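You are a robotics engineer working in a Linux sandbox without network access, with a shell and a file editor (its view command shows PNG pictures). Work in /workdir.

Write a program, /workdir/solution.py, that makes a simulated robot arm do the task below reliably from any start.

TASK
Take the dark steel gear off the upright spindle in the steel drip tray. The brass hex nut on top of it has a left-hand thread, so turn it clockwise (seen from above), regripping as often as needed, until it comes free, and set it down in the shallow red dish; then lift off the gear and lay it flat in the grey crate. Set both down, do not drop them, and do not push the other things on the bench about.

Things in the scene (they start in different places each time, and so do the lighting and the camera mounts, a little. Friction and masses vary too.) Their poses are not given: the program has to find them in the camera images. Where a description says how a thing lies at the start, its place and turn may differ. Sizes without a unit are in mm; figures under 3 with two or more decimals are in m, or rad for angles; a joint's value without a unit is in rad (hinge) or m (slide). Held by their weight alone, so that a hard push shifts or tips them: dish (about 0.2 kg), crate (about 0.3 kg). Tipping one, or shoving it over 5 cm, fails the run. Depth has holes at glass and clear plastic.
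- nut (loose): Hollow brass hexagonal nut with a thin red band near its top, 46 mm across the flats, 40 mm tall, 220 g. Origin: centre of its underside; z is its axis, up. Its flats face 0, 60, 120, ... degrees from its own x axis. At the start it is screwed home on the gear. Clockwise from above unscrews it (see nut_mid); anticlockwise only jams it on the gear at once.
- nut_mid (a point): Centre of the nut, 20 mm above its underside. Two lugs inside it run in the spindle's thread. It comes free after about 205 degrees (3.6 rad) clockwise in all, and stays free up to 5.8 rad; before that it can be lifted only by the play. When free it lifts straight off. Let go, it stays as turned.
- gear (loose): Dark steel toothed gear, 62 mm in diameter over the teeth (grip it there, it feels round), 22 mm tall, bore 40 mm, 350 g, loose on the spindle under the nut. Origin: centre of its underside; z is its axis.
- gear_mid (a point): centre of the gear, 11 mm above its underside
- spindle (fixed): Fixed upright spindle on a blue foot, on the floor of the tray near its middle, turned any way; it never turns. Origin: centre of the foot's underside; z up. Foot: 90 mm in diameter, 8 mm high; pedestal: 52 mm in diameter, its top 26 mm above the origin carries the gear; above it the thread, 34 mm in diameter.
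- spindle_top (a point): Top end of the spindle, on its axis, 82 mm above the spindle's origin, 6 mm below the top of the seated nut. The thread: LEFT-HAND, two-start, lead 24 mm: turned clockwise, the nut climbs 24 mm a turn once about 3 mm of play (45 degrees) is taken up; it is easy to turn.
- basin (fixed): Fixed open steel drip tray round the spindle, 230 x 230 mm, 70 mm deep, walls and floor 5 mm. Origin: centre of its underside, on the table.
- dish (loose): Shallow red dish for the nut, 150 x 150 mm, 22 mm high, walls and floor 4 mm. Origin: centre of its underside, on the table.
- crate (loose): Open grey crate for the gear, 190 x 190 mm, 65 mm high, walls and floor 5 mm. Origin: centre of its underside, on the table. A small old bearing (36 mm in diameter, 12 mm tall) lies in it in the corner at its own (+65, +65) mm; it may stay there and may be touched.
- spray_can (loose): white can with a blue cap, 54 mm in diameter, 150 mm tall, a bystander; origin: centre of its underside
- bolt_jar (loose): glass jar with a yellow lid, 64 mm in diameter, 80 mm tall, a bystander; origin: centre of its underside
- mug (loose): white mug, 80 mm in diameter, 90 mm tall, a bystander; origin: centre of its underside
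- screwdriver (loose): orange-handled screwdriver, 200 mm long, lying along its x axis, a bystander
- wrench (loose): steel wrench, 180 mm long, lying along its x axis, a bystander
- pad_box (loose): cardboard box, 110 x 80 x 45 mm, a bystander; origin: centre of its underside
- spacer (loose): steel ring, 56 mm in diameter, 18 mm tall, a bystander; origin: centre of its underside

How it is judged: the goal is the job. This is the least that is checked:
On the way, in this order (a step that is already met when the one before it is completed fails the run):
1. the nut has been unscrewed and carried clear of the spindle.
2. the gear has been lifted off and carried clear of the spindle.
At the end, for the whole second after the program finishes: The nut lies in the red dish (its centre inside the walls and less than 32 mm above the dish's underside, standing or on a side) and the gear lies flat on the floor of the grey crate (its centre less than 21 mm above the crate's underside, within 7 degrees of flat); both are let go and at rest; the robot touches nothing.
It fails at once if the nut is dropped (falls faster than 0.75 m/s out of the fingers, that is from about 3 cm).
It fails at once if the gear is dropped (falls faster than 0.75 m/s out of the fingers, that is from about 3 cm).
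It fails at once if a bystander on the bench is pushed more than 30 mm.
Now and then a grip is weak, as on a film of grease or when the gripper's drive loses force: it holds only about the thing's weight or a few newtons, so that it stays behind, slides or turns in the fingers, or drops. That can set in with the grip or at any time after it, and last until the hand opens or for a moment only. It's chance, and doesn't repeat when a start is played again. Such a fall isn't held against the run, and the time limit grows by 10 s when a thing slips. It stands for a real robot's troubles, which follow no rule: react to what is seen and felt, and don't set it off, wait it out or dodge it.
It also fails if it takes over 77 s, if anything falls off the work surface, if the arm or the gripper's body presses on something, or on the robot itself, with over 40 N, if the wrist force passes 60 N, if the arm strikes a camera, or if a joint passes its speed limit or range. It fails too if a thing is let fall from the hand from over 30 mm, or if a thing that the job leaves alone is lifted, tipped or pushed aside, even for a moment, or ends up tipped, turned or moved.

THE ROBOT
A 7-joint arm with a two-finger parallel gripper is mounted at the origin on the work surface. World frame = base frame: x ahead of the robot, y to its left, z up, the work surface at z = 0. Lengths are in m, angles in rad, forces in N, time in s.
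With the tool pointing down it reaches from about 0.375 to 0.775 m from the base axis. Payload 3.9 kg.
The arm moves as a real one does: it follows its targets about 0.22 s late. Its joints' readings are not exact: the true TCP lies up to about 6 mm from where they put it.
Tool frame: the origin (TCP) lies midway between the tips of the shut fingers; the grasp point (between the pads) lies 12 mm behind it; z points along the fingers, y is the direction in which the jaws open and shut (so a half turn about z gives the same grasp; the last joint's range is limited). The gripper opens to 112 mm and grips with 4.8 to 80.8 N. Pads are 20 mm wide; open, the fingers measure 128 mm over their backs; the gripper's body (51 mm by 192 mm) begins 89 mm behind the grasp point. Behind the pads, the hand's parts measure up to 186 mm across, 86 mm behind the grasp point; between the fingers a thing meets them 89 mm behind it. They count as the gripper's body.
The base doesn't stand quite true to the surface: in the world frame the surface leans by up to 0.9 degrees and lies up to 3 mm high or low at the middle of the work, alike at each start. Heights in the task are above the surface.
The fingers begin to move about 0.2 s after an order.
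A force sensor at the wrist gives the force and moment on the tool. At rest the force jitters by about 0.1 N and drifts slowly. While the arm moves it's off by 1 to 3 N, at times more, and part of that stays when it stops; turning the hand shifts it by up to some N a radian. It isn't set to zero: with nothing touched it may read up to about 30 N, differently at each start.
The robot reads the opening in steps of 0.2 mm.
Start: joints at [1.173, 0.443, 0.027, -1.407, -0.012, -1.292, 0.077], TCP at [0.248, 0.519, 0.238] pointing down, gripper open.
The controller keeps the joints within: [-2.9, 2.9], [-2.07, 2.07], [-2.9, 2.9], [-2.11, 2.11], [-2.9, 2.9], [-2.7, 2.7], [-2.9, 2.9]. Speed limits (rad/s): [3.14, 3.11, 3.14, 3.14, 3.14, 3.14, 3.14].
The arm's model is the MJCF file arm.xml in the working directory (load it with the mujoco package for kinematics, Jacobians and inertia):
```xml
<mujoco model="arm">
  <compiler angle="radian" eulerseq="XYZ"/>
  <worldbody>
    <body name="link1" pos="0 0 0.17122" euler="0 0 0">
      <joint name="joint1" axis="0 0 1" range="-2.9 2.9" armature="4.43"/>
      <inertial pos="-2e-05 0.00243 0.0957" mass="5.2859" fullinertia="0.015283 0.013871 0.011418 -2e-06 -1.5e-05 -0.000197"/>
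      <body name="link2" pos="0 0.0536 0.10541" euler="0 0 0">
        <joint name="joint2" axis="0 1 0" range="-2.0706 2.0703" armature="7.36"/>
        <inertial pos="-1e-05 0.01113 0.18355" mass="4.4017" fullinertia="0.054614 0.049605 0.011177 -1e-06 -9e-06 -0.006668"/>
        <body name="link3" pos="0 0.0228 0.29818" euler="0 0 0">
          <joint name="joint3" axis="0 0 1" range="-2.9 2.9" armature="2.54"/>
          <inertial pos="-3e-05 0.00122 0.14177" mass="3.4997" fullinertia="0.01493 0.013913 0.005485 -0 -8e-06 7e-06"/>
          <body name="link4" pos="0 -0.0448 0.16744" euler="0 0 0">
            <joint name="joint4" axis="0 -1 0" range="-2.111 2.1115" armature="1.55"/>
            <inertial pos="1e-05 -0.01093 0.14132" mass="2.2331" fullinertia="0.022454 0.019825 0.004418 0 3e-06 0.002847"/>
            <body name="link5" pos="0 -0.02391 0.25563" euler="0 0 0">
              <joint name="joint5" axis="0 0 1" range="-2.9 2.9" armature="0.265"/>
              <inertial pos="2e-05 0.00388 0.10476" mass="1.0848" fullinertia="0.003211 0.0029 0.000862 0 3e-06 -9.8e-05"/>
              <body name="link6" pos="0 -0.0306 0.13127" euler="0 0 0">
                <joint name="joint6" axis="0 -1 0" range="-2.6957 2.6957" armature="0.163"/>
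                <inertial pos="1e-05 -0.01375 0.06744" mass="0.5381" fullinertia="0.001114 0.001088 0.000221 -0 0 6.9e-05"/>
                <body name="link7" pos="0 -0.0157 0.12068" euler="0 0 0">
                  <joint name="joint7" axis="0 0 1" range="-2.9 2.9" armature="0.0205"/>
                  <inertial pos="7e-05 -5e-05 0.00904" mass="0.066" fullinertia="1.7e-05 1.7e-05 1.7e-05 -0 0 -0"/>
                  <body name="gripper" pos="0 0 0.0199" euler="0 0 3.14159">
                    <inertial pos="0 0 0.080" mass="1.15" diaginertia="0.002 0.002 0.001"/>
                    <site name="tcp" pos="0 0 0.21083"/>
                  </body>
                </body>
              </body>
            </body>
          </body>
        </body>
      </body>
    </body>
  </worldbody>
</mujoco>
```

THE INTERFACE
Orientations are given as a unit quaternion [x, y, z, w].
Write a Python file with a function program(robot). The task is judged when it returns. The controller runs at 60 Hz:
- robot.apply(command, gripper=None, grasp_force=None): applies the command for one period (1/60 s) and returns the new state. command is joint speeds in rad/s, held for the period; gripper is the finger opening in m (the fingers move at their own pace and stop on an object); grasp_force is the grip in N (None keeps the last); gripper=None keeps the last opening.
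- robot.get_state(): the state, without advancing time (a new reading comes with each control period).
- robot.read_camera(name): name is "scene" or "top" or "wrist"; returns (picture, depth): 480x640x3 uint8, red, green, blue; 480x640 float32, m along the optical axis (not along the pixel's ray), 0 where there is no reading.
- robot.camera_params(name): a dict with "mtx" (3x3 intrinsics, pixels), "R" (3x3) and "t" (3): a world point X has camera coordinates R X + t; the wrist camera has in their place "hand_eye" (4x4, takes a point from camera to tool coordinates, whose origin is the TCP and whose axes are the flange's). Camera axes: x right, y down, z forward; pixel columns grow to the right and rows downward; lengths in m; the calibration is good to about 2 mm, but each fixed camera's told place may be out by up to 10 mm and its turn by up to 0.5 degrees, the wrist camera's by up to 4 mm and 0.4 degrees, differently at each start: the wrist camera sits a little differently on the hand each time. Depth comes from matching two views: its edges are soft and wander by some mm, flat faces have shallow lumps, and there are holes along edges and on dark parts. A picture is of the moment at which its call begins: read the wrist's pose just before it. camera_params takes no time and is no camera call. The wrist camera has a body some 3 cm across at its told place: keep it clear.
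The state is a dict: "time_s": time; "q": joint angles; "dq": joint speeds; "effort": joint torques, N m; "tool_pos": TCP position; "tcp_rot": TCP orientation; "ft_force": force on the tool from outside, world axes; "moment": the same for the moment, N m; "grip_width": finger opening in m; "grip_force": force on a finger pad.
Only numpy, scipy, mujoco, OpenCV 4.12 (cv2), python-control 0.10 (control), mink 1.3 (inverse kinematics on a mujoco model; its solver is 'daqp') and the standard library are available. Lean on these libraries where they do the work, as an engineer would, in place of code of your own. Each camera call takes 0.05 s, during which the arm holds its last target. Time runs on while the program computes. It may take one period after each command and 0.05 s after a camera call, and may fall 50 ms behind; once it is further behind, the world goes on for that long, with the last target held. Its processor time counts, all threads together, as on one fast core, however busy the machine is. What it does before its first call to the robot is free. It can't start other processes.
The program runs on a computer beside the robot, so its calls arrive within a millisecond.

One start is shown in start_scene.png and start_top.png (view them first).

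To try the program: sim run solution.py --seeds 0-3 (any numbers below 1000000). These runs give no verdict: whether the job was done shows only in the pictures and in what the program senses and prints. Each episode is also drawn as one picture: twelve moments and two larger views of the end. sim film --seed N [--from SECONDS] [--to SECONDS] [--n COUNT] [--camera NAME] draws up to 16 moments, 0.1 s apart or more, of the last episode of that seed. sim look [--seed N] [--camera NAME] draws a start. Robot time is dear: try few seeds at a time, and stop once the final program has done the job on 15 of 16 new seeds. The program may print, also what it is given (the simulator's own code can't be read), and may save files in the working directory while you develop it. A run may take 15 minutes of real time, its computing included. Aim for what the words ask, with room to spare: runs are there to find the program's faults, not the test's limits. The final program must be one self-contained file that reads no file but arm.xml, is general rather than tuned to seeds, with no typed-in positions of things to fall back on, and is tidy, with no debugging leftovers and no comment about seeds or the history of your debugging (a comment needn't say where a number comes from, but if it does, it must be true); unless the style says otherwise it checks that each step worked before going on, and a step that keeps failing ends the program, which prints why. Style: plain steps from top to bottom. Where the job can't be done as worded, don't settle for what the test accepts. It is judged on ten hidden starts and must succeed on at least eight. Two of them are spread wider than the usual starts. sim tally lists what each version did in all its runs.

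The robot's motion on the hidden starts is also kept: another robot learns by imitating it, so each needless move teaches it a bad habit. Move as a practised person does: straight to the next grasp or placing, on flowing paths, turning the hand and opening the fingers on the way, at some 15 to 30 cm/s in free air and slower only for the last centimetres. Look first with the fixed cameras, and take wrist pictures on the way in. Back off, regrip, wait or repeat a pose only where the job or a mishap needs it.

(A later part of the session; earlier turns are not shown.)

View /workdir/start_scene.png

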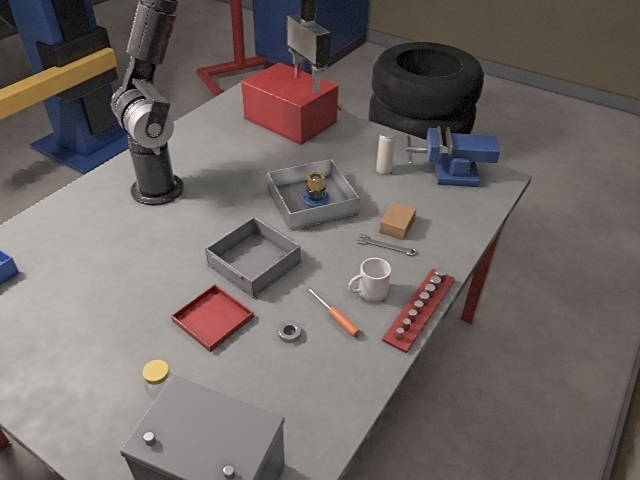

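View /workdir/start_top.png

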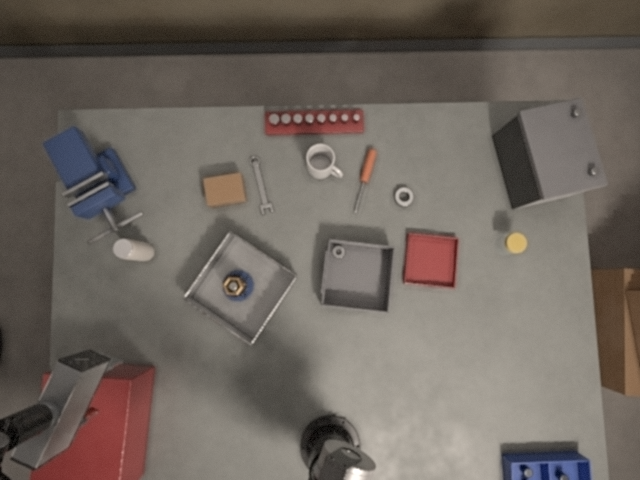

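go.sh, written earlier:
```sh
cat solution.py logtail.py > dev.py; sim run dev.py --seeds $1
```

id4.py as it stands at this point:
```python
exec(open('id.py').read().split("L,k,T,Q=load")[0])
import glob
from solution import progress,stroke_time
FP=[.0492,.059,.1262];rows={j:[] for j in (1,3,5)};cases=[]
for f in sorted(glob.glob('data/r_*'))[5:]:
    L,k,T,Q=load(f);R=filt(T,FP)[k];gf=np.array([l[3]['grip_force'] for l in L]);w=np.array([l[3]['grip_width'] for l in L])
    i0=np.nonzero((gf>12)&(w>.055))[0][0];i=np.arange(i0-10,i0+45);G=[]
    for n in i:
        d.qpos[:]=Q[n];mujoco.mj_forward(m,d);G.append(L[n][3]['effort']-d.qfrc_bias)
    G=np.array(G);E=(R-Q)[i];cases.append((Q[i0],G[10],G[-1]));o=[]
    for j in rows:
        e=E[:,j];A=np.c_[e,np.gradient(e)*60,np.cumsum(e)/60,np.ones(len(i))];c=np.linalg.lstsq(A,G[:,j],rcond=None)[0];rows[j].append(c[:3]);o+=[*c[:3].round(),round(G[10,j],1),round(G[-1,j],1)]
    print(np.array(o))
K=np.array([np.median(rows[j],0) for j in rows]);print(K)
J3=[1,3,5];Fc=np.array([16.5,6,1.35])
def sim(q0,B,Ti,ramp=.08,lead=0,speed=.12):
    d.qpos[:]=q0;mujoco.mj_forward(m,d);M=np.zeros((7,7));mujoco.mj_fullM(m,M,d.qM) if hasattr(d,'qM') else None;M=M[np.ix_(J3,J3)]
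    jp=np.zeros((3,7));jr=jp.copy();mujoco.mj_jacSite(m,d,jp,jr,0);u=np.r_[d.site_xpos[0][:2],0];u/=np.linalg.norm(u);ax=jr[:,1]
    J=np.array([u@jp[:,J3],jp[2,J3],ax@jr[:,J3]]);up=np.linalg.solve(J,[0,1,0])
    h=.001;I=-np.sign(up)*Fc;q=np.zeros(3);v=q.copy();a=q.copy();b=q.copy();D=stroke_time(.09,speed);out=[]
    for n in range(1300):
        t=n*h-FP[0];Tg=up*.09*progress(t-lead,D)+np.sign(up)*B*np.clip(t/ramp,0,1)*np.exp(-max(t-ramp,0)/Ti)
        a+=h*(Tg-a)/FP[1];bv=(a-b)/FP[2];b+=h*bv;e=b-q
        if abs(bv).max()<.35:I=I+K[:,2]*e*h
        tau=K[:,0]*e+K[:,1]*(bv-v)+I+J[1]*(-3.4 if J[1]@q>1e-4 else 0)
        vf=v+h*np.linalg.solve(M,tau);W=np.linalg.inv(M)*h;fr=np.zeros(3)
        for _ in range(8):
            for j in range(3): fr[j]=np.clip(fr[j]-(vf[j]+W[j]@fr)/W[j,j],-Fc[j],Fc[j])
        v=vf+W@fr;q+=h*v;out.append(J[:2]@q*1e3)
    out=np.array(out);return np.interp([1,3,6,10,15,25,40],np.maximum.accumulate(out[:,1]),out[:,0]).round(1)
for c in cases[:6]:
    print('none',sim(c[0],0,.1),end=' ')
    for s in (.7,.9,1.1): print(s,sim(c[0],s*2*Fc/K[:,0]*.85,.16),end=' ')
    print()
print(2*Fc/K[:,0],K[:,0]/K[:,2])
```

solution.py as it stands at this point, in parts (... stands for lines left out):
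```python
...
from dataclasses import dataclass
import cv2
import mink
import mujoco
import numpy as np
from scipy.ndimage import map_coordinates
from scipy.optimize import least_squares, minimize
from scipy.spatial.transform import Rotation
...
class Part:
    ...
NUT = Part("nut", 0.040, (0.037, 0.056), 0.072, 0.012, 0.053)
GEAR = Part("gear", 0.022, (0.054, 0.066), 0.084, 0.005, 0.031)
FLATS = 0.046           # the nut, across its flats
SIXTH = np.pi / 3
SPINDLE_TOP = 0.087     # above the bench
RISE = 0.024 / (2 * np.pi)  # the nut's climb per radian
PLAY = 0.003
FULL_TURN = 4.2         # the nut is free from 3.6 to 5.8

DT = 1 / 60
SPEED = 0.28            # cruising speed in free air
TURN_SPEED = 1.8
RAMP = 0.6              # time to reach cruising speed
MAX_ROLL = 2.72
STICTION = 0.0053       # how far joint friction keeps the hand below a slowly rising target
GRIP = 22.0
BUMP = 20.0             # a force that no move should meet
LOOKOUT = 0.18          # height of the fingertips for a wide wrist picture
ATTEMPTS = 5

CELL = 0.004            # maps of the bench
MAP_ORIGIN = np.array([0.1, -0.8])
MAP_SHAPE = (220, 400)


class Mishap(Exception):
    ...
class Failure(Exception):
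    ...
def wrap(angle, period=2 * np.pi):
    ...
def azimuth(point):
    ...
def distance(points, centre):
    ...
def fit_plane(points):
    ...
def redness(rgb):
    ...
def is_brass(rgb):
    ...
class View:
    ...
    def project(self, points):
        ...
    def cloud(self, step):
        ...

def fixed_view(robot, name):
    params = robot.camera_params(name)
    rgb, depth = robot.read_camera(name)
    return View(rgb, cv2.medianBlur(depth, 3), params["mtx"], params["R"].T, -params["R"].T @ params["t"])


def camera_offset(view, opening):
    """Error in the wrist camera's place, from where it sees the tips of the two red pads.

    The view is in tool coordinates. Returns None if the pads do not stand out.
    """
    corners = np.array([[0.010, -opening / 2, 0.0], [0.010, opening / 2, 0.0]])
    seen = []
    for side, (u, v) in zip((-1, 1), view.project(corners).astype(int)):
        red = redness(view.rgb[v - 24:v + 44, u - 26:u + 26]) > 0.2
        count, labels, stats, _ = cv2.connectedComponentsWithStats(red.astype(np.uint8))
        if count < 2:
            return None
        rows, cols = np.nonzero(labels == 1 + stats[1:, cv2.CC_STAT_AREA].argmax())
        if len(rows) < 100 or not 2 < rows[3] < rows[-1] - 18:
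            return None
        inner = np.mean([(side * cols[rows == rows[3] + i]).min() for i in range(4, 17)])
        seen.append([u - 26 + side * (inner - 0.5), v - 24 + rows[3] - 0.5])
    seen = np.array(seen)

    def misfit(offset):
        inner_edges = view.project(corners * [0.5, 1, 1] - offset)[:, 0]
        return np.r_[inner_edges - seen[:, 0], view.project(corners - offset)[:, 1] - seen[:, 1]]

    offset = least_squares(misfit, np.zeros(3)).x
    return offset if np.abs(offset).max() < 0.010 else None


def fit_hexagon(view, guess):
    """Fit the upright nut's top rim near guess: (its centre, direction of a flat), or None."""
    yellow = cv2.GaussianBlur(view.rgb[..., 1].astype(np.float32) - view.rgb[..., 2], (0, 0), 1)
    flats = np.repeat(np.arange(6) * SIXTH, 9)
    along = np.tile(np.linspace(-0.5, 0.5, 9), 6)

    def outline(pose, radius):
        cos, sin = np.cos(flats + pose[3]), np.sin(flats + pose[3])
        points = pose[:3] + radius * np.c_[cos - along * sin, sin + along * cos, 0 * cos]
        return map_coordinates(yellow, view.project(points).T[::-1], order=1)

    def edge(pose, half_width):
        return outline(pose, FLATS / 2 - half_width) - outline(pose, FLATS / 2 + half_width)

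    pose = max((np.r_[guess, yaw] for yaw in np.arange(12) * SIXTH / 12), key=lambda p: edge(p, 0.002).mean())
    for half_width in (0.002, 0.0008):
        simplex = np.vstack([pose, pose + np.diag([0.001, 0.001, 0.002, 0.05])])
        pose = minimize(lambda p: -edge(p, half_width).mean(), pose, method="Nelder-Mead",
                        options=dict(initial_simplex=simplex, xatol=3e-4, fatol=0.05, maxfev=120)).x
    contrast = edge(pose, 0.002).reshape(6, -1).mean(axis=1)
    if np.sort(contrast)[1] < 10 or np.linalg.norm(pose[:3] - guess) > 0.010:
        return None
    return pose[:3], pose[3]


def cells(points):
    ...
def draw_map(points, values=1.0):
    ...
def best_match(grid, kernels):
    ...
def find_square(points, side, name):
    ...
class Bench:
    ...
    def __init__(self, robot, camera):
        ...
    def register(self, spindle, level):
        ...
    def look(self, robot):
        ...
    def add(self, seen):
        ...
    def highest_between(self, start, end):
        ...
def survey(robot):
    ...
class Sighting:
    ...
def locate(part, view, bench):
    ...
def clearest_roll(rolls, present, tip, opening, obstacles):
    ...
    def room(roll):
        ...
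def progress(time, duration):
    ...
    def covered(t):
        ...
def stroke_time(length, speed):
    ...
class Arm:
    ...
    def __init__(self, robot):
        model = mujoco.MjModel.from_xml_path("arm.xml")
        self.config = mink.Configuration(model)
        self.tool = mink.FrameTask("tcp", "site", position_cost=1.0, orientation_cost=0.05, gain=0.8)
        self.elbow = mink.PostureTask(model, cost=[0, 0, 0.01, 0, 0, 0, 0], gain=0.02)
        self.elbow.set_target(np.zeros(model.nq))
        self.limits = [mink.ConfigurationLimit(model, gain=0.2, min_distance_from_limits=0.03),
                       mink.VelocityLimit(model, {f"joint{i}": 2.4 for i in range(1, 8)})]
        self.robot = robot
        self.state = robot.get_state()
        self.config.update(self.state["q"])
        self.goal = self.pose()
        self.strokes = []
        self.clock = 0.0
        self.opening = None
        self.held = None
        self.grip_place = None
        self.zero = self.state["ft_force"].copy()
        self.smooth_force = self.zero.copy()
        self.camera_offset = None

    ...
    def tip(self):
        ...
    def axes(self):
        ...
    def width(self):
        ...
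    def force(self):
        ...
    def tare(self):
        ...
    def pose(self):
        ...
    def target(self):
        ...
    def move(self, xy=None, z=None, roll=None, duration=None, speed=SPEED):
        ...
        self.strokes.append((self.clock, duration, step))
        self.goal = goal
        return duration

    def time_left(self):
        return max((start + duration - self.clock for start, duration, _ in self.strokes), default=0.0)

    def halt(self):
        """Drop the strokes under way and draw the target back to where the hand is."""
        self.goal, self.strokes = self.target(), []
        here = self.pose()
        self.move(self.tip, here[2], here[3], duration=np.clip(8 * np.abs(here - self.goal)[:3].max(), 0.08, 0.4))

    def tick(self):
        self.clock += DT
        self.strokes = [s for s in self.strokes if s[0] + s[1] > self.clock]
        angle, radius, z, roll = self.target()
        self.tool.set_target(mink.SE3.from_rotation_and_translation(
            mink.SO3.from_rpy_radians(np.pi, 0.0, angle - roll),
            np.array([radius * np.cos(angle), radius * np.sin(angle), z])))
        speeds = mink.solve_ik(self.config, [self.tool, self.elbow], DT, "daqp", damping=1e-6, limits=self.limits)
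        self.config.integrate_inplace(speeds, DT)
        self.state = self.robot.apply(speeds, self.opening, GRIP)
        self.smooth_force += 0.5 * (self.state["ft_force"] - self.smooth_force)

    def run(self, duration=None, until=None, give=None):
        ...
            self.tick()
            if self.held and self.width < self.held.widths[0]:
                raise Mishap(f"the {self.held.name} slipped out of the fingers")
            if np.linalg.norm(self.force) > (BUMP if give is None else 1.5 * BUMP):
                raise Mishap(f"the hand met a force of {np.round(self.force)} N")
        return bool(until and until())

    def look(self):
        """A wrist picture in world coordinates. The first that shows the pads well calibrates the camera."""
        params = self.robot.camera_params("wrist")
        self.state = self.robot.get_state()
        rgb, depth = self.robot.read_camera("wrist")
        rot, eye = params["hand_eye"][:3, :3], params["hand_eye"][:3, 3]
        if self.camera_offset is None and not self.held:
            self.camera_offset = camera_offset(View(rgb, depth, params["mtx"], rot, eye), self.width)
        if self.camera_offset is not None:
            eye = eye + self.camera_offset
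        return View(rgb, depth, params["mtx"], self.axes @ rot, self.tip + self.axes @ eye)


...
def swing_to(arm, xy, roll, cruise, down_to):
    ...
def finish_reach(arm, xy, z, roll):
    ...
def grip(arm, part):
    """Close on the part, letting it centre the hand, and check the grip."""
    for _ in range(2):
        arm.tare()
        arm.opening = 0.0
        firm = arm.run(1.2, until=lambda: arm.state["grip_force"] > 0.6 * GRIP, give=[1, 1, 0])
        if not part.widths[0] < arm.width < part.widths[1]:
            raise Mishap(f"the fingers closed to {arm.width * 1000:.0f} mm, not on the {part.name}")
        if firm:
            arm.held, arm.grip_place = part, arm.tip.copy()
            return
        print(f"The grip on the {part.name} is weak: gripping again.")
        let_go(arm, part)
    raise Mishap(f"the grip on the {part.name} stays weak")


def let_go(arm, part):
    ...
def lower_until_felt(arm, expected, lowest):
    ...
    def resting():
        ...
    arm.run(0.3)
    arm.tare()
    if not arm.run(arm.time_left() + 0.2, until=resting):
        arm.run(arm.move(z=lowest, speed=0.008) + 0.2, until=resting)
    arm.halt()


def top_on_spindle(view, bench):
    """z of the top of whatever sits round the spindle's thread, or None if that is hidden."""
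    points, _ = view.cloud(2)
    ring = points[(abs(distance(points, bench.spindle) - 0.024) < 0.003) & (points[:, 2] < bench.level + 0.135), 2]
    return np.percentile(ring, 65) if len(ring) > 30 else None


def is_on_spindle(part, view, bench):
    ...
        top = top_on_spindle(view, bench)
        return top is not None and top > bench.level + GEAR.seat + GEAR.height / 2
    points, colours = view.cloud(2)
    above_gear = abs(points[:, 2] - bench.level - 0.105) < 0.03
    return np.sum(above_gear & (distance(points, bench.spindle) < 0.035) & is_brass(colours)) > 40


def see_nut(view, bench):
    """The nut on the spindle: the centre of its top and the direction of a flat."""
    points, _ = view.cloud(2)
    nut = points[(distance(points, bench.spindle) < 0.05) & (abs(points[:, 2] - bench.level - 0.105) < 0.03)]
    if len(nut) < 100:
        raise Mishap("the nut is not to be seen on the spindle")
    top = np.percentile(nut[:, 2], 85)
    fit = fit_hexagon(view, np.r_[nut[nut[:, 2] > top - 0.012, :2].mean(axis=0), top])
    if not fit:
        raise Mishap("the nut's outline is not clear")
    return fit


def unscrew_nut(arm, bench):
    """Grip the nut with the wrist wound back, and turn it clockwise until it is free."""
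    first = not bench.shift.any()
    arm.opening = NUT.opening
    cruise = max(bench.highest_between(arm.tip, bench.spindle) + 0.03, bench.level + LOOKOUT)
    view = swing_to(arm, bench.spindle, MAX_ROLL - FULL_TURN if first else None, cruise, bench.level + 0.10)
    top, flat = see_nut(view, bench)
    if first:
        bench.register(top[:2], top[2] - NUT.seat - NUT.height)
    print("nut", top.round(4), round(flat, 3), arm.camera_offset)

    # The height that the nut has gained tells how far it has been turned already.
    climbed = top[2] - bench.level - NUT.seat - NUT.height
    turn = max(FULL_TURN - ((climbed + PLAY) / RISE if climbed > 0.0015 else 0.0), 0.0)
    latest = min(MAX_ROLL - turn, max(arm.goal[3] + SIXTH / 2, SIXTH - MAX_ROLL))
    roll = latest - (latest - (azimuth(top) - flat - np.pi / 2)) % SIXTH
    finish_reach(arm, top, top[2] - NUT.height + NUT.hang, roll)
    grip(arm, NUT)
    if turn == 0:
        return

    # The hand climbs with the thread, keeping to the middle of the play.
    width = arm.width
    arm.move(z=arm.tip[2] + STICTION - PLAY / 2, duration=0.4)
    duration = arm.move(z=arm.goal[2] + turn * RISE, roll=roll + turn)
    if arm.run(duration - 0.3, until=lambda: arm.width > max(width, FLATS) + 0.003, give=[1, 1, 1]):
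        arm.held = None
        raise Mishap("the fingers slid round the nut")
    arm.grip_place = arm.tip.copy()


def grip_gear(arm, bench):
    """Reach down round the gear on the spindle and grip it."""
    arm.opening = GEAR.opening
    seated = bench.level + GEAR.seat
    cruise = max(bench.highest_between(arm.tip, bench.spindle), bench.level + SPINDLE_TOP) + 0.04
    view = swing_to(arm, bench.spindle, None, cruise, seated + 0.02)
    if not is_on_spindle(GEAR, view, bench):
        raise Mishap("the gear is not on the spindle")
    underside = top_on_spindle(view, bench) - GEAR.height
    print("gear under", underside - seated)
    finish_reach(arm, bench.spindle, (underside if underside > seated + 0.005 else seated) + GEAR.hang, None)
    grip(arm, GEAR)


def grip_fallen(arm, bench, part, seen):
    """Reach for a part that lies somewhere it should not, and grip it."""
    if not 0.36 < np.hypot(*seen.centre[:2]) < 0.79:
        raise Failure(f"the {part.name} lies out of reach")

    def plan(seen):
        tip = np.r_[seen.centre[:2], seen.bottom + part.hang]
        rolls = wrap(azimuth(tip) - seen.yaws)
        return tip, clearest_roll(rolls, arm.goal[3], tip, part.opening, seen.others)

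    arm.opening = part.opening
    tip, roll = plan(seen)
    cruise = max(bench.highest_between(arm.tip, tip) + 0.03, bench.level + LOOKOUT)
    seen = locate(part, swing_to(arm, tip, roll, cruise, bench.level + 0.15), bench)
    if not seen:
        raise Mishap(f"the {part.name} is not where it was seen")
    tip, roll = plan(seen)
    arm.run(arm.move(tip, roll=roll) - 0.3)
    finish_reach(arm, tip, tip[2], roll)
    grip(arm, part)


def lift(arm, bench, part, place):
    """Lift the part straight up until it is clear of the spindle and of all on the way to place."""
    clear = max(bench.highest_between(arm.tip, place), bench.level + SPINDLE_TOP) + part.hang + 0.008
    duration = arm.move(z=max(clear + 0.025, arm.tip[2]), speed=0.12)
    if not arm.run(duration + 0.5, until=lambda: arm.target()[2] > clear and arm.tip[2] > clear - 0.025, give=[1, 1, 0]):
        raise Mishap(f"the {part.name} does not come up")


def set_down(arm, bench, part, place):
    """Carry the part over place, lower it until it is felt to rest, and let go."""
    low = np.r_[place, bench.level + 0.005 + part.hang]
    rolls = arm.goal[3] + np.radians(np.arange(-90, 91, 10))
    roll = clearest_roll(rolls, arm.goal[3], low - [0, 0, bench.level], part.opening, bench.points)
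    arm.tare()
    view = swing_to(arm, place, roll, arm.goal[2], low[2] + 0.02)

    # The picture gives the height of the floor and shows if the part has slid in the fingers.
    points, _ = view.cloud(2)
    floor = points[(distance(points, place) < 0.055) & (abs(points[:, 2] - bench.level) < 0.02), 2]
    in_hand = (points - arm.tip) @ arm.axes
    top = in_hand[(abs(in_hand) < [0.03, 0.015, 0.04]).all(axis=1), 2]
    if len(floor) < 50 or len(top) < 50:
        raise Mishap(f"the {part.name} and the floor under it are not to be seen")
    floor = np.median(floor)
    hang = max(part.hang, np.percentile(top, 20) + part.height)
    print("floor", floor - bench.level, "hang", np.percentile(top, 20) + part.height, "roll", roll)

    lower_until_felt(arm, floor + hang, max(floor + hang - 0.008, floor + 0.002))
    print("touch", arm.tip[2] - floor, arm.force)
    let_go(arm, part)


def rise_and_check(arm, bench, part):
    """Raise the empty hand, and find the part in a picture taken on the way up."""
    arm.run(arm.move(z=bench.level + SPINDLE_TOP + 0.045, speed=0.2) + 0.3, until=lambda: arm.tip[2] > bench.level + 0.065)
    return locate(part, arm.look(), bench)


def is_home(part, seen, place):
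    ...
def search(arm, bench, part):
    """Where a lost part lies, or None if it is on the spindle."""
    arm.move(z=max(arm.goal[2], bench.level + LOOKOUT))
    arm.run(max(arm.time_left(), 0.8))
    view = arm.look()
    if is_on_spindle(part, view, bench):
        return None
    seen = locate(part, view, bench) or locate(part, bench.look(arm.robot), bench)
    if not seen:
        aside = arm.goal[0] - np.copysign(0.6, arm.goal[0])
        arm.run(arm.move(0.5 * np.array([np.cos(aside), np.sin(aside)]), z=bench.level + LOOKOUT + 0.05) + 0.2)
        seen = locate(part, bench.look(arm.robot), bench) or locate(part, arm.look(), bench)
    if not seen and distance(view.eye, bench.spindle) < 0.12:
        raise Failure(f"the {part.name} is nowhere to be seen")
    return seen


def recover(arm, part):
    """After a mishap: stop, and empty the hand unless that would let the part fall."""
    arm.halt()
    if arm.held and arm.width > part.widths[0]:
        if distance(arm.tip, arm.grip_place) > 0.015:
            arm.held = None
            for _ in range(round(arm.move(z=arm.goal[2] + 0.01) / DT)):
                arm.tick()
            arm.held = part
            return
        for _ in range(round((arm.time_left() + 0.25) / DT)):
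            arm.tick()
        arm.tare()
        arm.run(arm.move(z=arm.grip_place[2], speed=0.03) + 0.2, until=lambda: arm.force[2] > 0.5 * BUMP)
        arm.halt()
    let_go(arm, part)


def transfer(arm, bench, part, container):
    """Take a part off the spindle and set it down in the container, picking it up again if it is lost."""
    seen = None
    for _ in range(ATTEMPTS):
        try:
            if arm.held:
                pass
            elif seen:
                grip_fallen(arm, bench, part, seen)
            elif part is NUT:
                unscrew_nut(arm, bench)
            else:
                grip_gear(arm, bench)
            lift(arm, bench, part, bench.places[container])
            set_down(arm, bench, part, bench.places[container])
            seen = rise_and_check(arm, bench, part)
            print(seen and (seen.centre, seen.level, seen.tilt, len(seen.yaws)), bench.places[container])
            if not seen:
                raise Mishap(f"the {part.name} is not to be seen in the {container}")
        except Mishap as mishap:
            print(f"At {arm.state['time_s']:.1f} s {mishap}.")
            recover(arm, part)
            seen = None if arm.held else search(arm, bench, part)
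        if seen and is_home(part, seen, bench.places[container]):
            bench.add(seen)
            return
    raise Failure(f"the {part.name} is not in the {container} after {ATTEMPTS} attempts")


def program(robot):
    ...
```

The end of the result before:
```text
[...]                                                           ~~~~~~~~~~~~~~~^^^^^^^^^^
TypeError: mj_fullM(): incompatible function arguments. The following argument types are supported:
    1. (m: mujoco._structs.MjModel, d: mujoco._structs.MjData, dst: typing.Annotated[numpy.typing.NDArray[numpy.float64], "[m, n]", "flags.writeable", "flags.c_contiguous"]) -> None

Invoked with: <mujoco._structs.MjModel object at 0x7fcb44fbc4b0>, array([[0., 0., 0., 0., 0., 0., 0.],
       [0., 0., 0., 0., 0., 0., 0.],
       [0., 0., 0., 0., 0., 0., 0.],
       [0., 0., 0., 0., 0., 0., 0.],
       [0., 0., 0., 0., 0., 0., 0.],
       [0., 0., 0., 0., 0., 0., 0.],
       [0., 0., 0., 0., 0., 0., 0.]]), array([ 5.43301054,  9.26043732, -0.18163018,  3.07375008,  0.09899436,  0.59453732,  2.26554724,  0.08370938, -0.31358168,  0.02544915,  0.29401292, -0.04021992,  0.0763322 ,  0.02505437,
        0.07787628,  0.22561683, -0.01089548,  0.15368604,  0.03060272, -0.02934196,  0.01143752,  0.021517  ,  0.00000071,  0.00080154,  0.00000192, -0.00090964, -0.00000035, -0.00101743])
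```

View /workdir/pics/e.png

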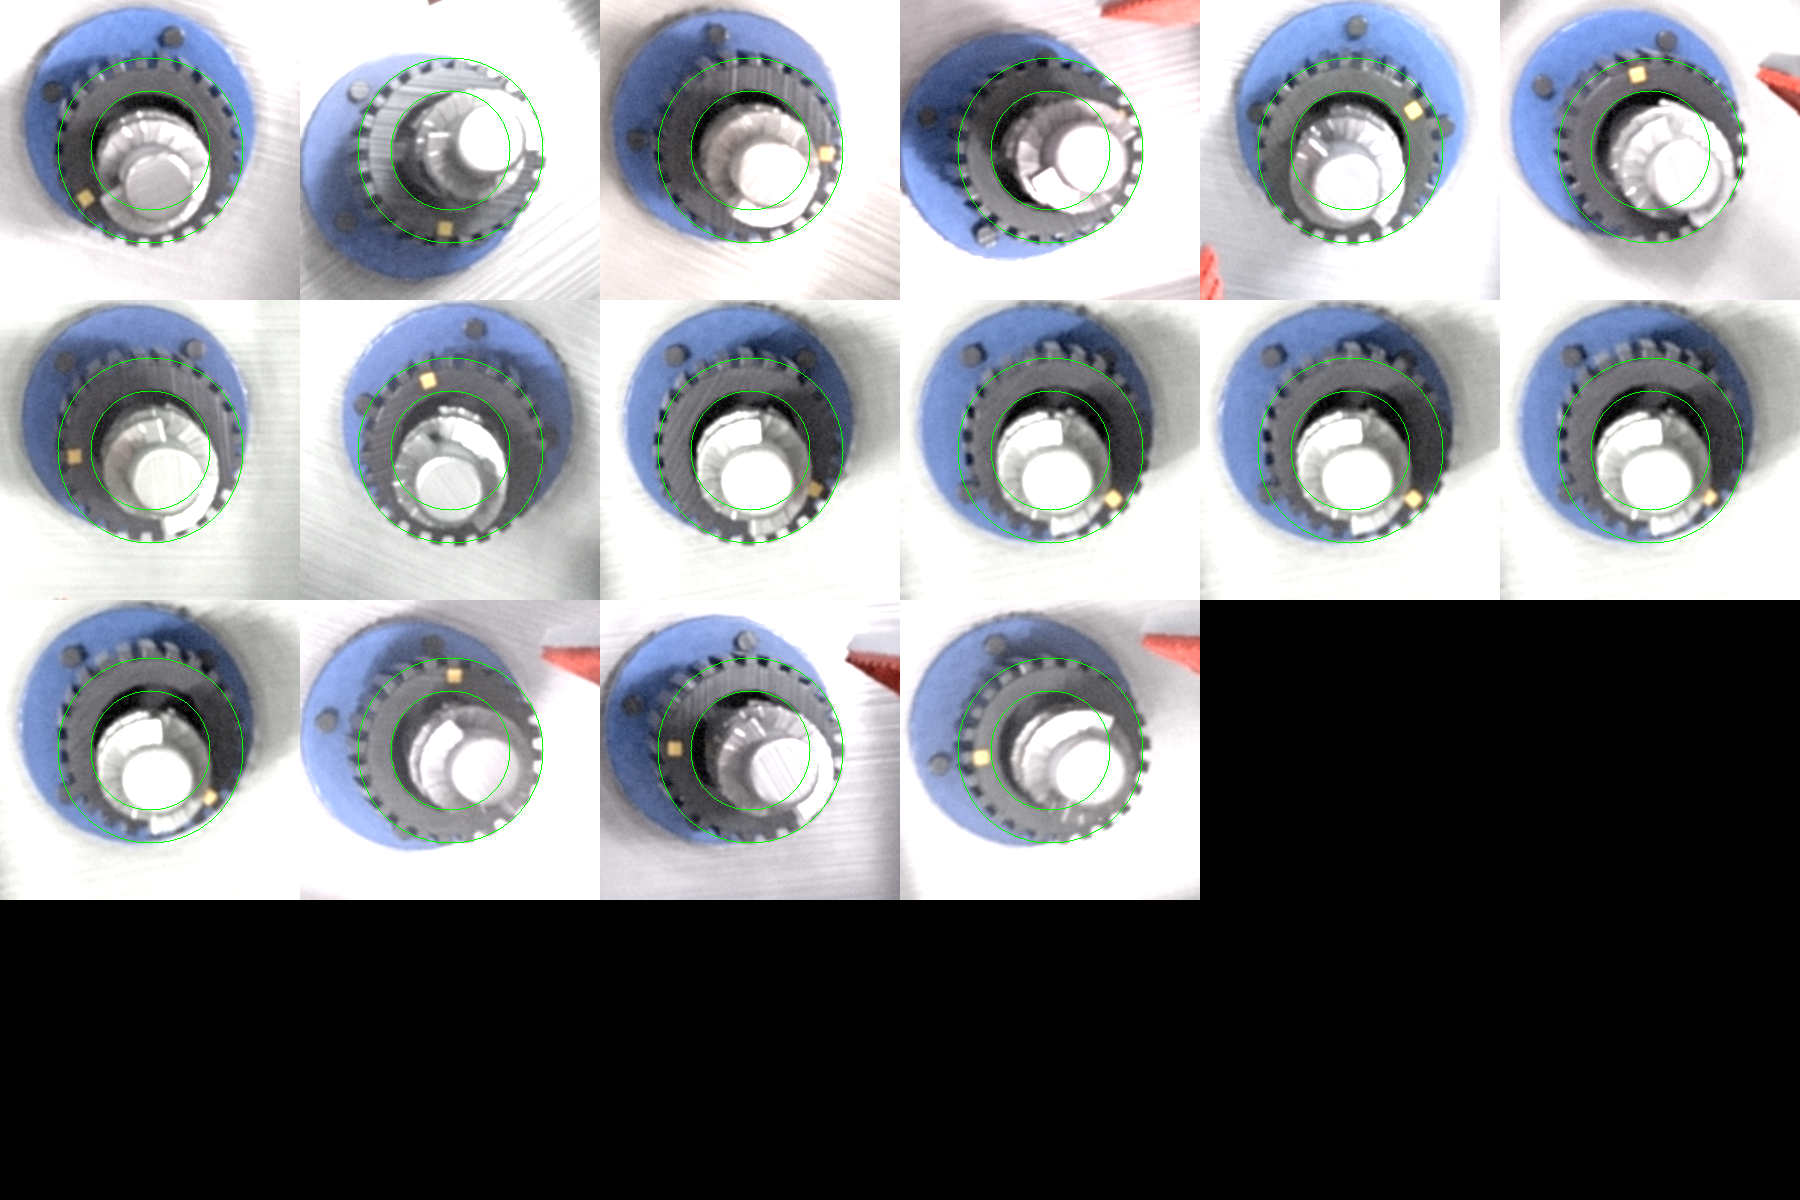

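```bash
cd /workdir; sed -i "s/mujoco.mj_fullM(m,M,d.qM) if hasattr(d,'qM') else None/mujoco.mj_fullM(m,d,M)/; s/s\*2\*Fc\/K\[:,0\]\*.85,.16/s*np.array([.0095,.006,.0065]),.2/" id4.py; python id4.py | tail -8
```

```text
 [  380.65774103    11.93258928  1885.03425377]]
none [-2.7 -4.1 -4.3 -3.6 -2.6 -1.5 -0.6] 0.7 [-1.7 -2.3 -2.  -1.4 -1.  -0.5 -0.1] 0.9 [-1.4 -1.8 -1.4 -0.9 -0.6 -0.3  0.1] 1.1 [-1.  -1.1 -0.8 -0.5 -0.3 -0.   0.2] 
none [-2.7 -4.  -4.2 -3.6 -2.6 -1.5 -0.7] 0.7 [-1.7 -2.3 -2.  -1.5 -1.  -0.5 -0.1] 0.9 [-1.3 -1.7 -1.4 -0.9 -0.6 -0.3  0. ] 1.1 [-1.  -1.2 -0.8 -0.5 -0.3 -0.1  0.1] 
none [-3.  -4.  -3.9 -3.3 -2.5 -1.5 -0.6] 0.7 [-1.7 -2.2 -1.9 -1.4 -1.  -0.5 -0.1] 0.9 [-1.4 -1.7 -1.4 -0.9 -0.6 -0.3  0. ] 1.1 [-1.  -1.1 -0.8 -0.5 -0.3 -0.1  0.1] 
none [-2.7 -4.  -4.2 -3.6 -2.6 -1.5 -0.7] 0.7 [-1.7 -2.3 -2.  -1.4 -1.  -0.5 -0.1] 0.9 [-1.3 -1.7 -1.4 -0.9 -0.6 -0.3  0. ] 1.1 [-1.  -1.2 -0.8 -0.5 -0.3 -0.1  0.2] 
none [-3.1 -3.9 -3.8 -3.2 -2.4 -1.4 -0.6] 0.7 [-1.7 -2.2 -1.9 -1.4 -1.  -0.5 -0.1] 0.9 [-1.4 -1.6 -1.3 -0.9 -0.6 -0.3  0. ] 1.1 [-1.  -1.1 -0.8 -0.5 -0.3 -0.1  0.1] 
none [-2.6 -4.1 -4.4 -3.6 -2.6 -1.5 -0.6] 0.7 [-1.7 -2.4 -2.  -1.4 -1.  -0.5 -0.1] 0.9 [-1.4 -1.8 -1.4 -0.9 -0.6 -0.3  0.1] 1.1 [-1.  -1.2 -0.8 -0.5 -0.3 -0.   0.2] 
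[0.00980301 0.00579986 0.00709299] [0.20496127 0.30308039 0.20193678]
```

```bash
cd /workdir; cat edh.py - > ed3.py <<'E'
between("def camera_offset(","def fit_hexagon(",'''def camera_offset(view, opening):
    """Error in the wrist camera's place, from where it sees the open fingers, or None if it does not.

    The view is in tool coordinates. The pads' faces give y, their sides x and their rear ends z.
    """
    x, y, z = view.cloud(1)[0].T
    finger = (abs(x) < 0.025) & (abs(abs(y) - opening / 2) < 0.016) & (z < -0.008)
    x, y, z = x[finger], y[finger], z[finger]
    faces = [y[(z > -0.042) & (abs(x) < 0.004) & (y * side > 0)] for side in (-1, 1)]
    if min(map(len, faces)) < 30:
        return None
    left, right = map(np.median, faces)
    behind_face = abs(y - (left + right) / 2) - (right - left) / 2
    sides = x[(abs(behind_face - 0.0045) < 0.0015) & (z > -0.040) & (x > 0)]
    ends = z[(abs(behind_face - 0.0015) < 0.0005) & (abs(x) < 0.006) & (abs(z + PAD_LENGTH) < 0.012)]
    if min(len(sides), len(ends)) < 30:
        return None
    return np.array([PAD_WIDTH / 2 - np.median(sides), -(left + right) / 2, -PAD_LENGTH - np.median(ends)])


''')
rep("GRIP = 22.0\n","""# Pulse on the joint targets that takes up this friction in all joints at once, and its time to fade.
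PRELOAD = np.array([0, -0.012, 0, 0.0075, 0, -0.007, 0])
PRELOAD_FADE = 0.2
PAD_WIDTH, PAD_LENGTH = 0.020, 0.055
GRIP = 22.0
""")
rep("ATTEMPTS = 5","ATTEMPTS = 8")
rep("        self.clock = 0.0\n","        self.clock = 0.0\n        self.preload_start = -np.inf\n")
between("    def halt(self):","    def tick(",'''    def stop(self):
        """Drop the strokes under way, and go no lower."""
        self.goal, self.strokes = self.target(), []
        if self.goal[2] < self.tip[2]:
            self.move(z=self.tip[2])

    def halt(self):
        """Drop the strokes under way, and draw the target back to where the hand is."""
        self.goal, self.strokes = self.target(), []
        here = self.pose()
        self.move(self.tip, here[2], here[3], duration=np.clip(8 * np.abs(here - self.goal)[:3].max(), 0.12, 0.4))

    def preload(self):
        """Make an arm that has come down ready to rise in a straight line."""
        self.preload_start = self.clock

    def preload_share(self, clock):
        age = clock - self.preload_start
        return np.clip(age / 0.08, 0, 1) * np.exp(-max(age - 0.08, 0) / PRELOAD_FADE)

''')
rep("        self.state = self.robot.apply(speeds, self.opening, GRIP)\n","""        pulse = PRELOAD * (self.preload_share(self.clock) - self.preload_share(self.clock - DT)) / DT
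        self.state = self.robot.apply(speeds + pulse, self.opening, GRIP)
""")
rep("        arm.opening = 0.0\n","        arm.opening = part.widths[0] - 0.010\n")
between("def top_on_spindle(","def see_nut(",'''def gear_top(points, bench):
    """z of the top of whatever lies round the spindle's thread, or -inf if that is hidden."""
    ring = points[(abs(distance(points, bench.spindle) - 0.024) < 0.003) & (points[:, 2] < bench.level + 0.125), 2]
    return np.percentile(ring, 65) if len(ring) > 30 else -np.inf


def is_on_spindle(part, view, bench):
    points, colours = view.cloud(2)
    if part is GEAR:
        return gear_top(points, bench) > bench.level + GEAR.seat + GEAR.height / 2
    above_gear = abs(points[:, 2] - bench.level - 0.105) < 0.03
    return np.sum(above_gear & (distance(points, bench.spindle) < 0.035) & is_brass(colours)) > 40


def see_gear(view, bench):
    """The gear on the spindle: how far it lies off the axis, and z of its underside."""
    points, _ = view.cloud(1)
    top = gear_top(points, bench)
    if top < bench.level + GEAR.seat + GEAR.height / 2:
        raise Mishap("the gear is not on the spindle")
    face = points[(abs(points[:, 2] - top) < 0.003) & (abs(distance(points, bench.spindle) - 0.031) < 0.011), :2]
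    angles, radii = azimuth((face - bench.spindle).T), distance(face, bench.spindle)
    sectors = [(a, abs(wrap(angles - a)) < np.pi / 18) for a in np.arange(18) * np.pi / 9]
    rim = np.array([[np.cos(a), np.sin(a), 1, np.percentile(radii[s], 92)] for a, s in sectors if s.sum() > 30])
    if len(rim) < 12:
        return np.zeros(2), top - GEAR.height
    circle = least_squares(lambda c: rim[:, :3] @ c - rim[:, 3], [0, 0, 0.03], loss="cauchy", f_scale=0.001).x
    return circle[:2], top - GEAR.height


''')
between("    if not is_on_spindle(GEAR, view, bench):","def grip_fallen(",'''    offset, underside = see_gear(view, bench)
    print("gear", offset, underside - seated)

    # Off centre its bore would catch under the thread. Jaws that close along the offset centre it.
    roll = arm.goal[3]
    if abs(offset @ arm.axes[:2, 0]) > 0.0015:
        roll += wrap(azimuth(bench.spindle) - azimuth(offset) - np.pi / 2 - roll, np.pi)
        if abs(roll) > MAX_ROLL:
            roll -= np.copysign(np.pi, roll)
    z = underside if underside > seated + 0.005 else (underside + seated) / 2
    finish_reach(arm, bench.spindle, z + GEAR.hang, roll)
    grip(arm, GEAR)
    arm.preload()


''')
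rep("""    if turn == 0:
        return
""","""    if turn == 0:
        arm.preload()
        return
""")
rep("""    cruise = max(bench.highest_between(arm.tip, bench.spindle) + 0.03, bench.level + LOOKOUT)
    view = swing_to(arm, bench.spindle, MAX""","""    cruise = max(bench.highest_between(arm.tip, bench.spindle) + 0.03, bench.level + (LOOKOUT if first else HOVER))
    view = swing_to(arm, bench.spindle, MAX""")
rep("    cruise = max(bench.highest_between(arm.tip, bench.spindle), bench.level + SPINDLE_TOP) + 0.04\n","    cruise = max(bench.highest_between(arm.tip, bench.spindle) + 0.03, bench.level + HOVER)\n")
rep("LOOKOUT = 0.18 ","HOVER = 0.135           # height of the fingertips when the empty hand passes over the spindle\nLOOKOUT = 0.18 ")
rep("z=bench.level + SPINDLE_TOP + 0.045, speed=0.2","z=bench.level + HOVER, speed=0.2")
between("    duration = arm.move(z=max(clear + 0.025","def set_down(",'''    caught = min(arm.force[2], 0.0) - 15.0

    def is_clear():
        return arm.target()[2] > clear and arm.tip[2] > clear - 0.025

    duration = arm.move(z=max(clear + 0.025, arm.goal[2]), speed=0.12)
    arm.run(duration + 0.5, until=lambda: is_clear() or arm.force[2] < caught, give=[1, 1, 0])
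    if not is_clear():
        raise Mishap(f"the {part.name} is caught and does not come up")


''')
rep("""    arm.move(z=max(arm.goal[2], bench.level + LOOKOUT))
    arm.run(max(arm.time_left(), 0.8))
""","""    at_spindle = distance(arm.tip, bench.spindle) < 0.02
    arm.move(z=max(arm.goal[2], bench.level + (HOVER if at_spindle else LOOKOUT)))
    arm.run(max(arm.time_left(), 0.8))
""")
rep("if not seen and distance(view.eye, bench.spindle) < 0.12:","if not seen:")
between("def recover(","def transfer(",'''def recover(arm, bench, part):
    """After a mishap: stop, and empty the hand unless that would let the part fall."""
    if arm.held and arm.width < part.widths[0]:
        arm.stop()
        arm.held, arm.opening = None, part.opening
        arm.tare()
        return
    arm.halt()
    arm.settle()
    if arm.held and (distance(arm.tip, arm.grip_place) > 0.015 or arm.tip[2] > bench.level + 0.115):
        arm.move(z=arm.goal[2] + 0.02)
        arm.settle()
        return
    if arm.held:
        arm.run(arm.move(z=arm.grip_place[2], speed=0.03) + 0.2, until=lambda: arm.force[2] > 8.0)
        arm.halt()
    let_go(arm, part)


''')
rep("            recover(arm, part)\n","            recover(arm, bench, part)\n")
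rep("    def look(self):\n",'''    def settle(self):
        """Follow the strokes to their end whatever is felt."""
        for _ in range(round((self.time_left() + 0.2) / DT)):
            self.tick()

    def look(self):
''')
rep("The first that shows the pads well calibrates","The first one also calibrates")
open('solution.py','w').write(s)
E
python ed3.py && sh go.sh 12-16
```

```text
seed 12: ran (24.58 s, 0.35 s of it while the program computed)
  peaks (forces smoothed over 0.04 s; joint_speed as a share of its limit): {'wrist_N': 8.13, 'joint_speed': 0.57}
  printed:
    nut [ 0.4664 -0.1859  0.1001] -0.017 [-0.00071868 -0.00066052  0.00133036]
    floor -4.8066138227775834e-05 hang 0.015139123427958995 roll 2.2670252835537297
    touch 0.015076202492227533 [-0.88763016  0.41610979  4.09845945]
    (array([0.39054409, 0.37344498, 0.04787849]), np.float64(0.002764842368231213), 0.0, 6) [0.3899972  0.37303333]
    gear [ 0.00043174 -0.00118989] -0.0017863178511155695
    floor 0.001814539850566732 hang 0.006973207747997324 roll 2.2670460190949813
    touch 0.007251716478904692 [ 0.08467184 -0.32869381  3.10147159]
    (array([0.63172507, 0.12215041, 0.03149151]), np.float64(0.0035868760977813274), np.float64(0.006406191667450587), 24) [0.6299972  0.12103333]
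    Done: the nut is in the dish and the gear is in the crate.
    log data/r_1799222627564.pkl t_end 23.23
seed 13: ran (26.47 s, 0.3 s of it while the program computed)
  peaks (forces smoothed over 0.04 s; joint_speed as a share of its limit): {'wrist_N': 7.39, 'joint_speed': 0.57}
  printed:
    nut [ 0.5464 -0.3429  0.0991] 0.108 [ 0.00018263 -0.00318973  0.00096523]
    floor 0.002708345285858532 hang 0.012612161593276192 roll 1.9607314695507596
    touch 0.011615823401315641 [-0.42016171  0.53823927  4.1281701 ]
    (array([0.39331193, 0.24972258, 0.04892356]), np.float64(0.004333314491908213), 0.0, 6) [0.3928153  0.24958286]
    gear [-0.00105116 -0.00025563] 0.0014540586988335755
    floor 0.00465239847765439 hang 0.006033785628073513 roll 1.96113683275785
    touch 0.00567613059369056 [-0.37252462 -0.6158897   3.36798925]
    (array([ 0.53722805, -0.00664835,  0.03291809]), np.float64(0.005573994207867583), np.float64(0.010045321733495646), 24) [ 0.5368153  -0.00641714]
    Done: the nut is in the dish and the gear is in the crate.
    log data/r_1799222629244.pkl t_end 25.12
seed 14: ran (23.74 s, 0.29 s of it while the program computed)
  peaks (forces smoothed over 0.04 s; joint_speed as a share of its limit): {'wrist_N': 8.33, 'joint_speed': 0.57}
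  printed:
    nut [0.5494 0.2068 0.0948] 0.629 [ 0.00158461 -0.00179501  0.00282343]
    floor 0.007768662126801801 hang 0.013269659496858502 roll 2.3604054597889568
    touch 0.011875585646712393 [-0.37939203  0.67301062  3.18948992]
    (array([ 0.39519223, -0.35535218,  0.04927181]), np.float64(0.004630219532361868), 0.0, 6) [ 0.39434804 -0.35511678]
    gear [ 0.0002713  -0.00023713] 0.0011742441954096794
    floor 0.007675428167510268 hang 0.00645471382519742 roll 2.3604879038113635
    touch 0.00554673316289208 [-0.27555287 -0.9294962   3.17098232]
    (array([ 0.66396236, -0.12723048,  0.03132387]), np.float64(0.0036826324377332575), np.float64(0.01732159926496473), 24) [ 0.66234804 -0.12711678]
    Done: the nut is in the dish and the gear is in the crate.
    log data/r_1799222626739.pkl t_end 22.38
seed 15: ran (24.49 s, 0.39 s of it while the program computed)
  peaks (forces smoothed over 0.04 s; joint_speed as a share of its limit): {'wrist_N': 10.23, 'joint_speed': 0.57}
  printed:
    nut [0.5266 0.0405 0.0974] 0.618 [-3.72727043e-05  2.59633616e-03  1.61876073e-03]
    floor 0.005732828871251788 hang 0.012842411433480035 roll 2.087533596201564
    touch 0.012411110539832314 [0.0150965  1.28307929 5.04484418]
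    (array([ 0.52060552, -0.23085273,  0.05076248]), np.float64(0.005290816880851895), 0.0, 6) [ 0.52177048 -0.22866215]
    gear [0.00054596 0.00121848] 0.0006198877496439853
    At 15.1 s the gear slipped out of the fingers.
    gear [0.00110882 0.00068083] 0.0006243252966310897
    floor 0.00482770905254204 hang 0.005940551296019041 roll 2.0867984620912523
    touch 0.005830234980753093 [-0.21792477 -0.07719869  4.1111519 ]
    (array([0.53002542, 0.39299947, 0.03154213]), np.float64(0.0034109905036602273), np.float64(0.006409933658029186), 24) [0.52977048 0.39133785]
    Done: the nut is in the dish and the gear is in the crate.
    log data/r_1799222640208.pkl t_end 23.14
seed 16: ran (25.7 s, 0.27 s of it while the program computed)
  peaks (forces smoothed over 0.04 s; joint_speed as a share of its limit): {'wrist_N': 15.32, 'joint_speed': 0.57}
  printed:
    nut [ 0.5944 -0.3719  0.0993] 0.604 [ 0.00255447 -0.00052698  0.00107854]
    floor 0.0014367677231578585 hang 0.013477673047122947 roll 2.512864590196296
    touch 0.013138520581667451 [-0.84299676  0.2399289   5.14968883]
    (array([0.56893596, 0.23759793, 0.04825637]), np.float64(0.0032614463514639425), 0.0, 6) [0.56912884 0.23816355]
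    gear [0.00036448 0.00046587] 0.0004676218991213135
    floor 0.0036545406831390154 hang 0.006078081993760604 roll 2.5130081930884405
    touch 0.00628154127986388 [0.30956288 0.50079403 6.0636802 ]
    (array([ 0.44673687, -0.09304917,  0.03246258]), np.float64(0.004252870837209571), np.float64(0.009268600336239802), 24) [ 0.44512884 -0.09383645]
    Done: the nut is in the dish and the gear is in the crate.
    log data/r_1799222654196.pkl t_end 24.4
seed 12 drawn, picture: /workdir/pics/film_24_12.png
seed 13 drawn, picture: /workdir/pics/film_24_13.png
seed 14 drawn, picture: /workdir/pics/film_24_14.png
seed 15 drawn, picture: /workdir/pics/film_24_15.png
seed 16 drawn, picture: /workdir/pics/film_24_16.png
5 run
```

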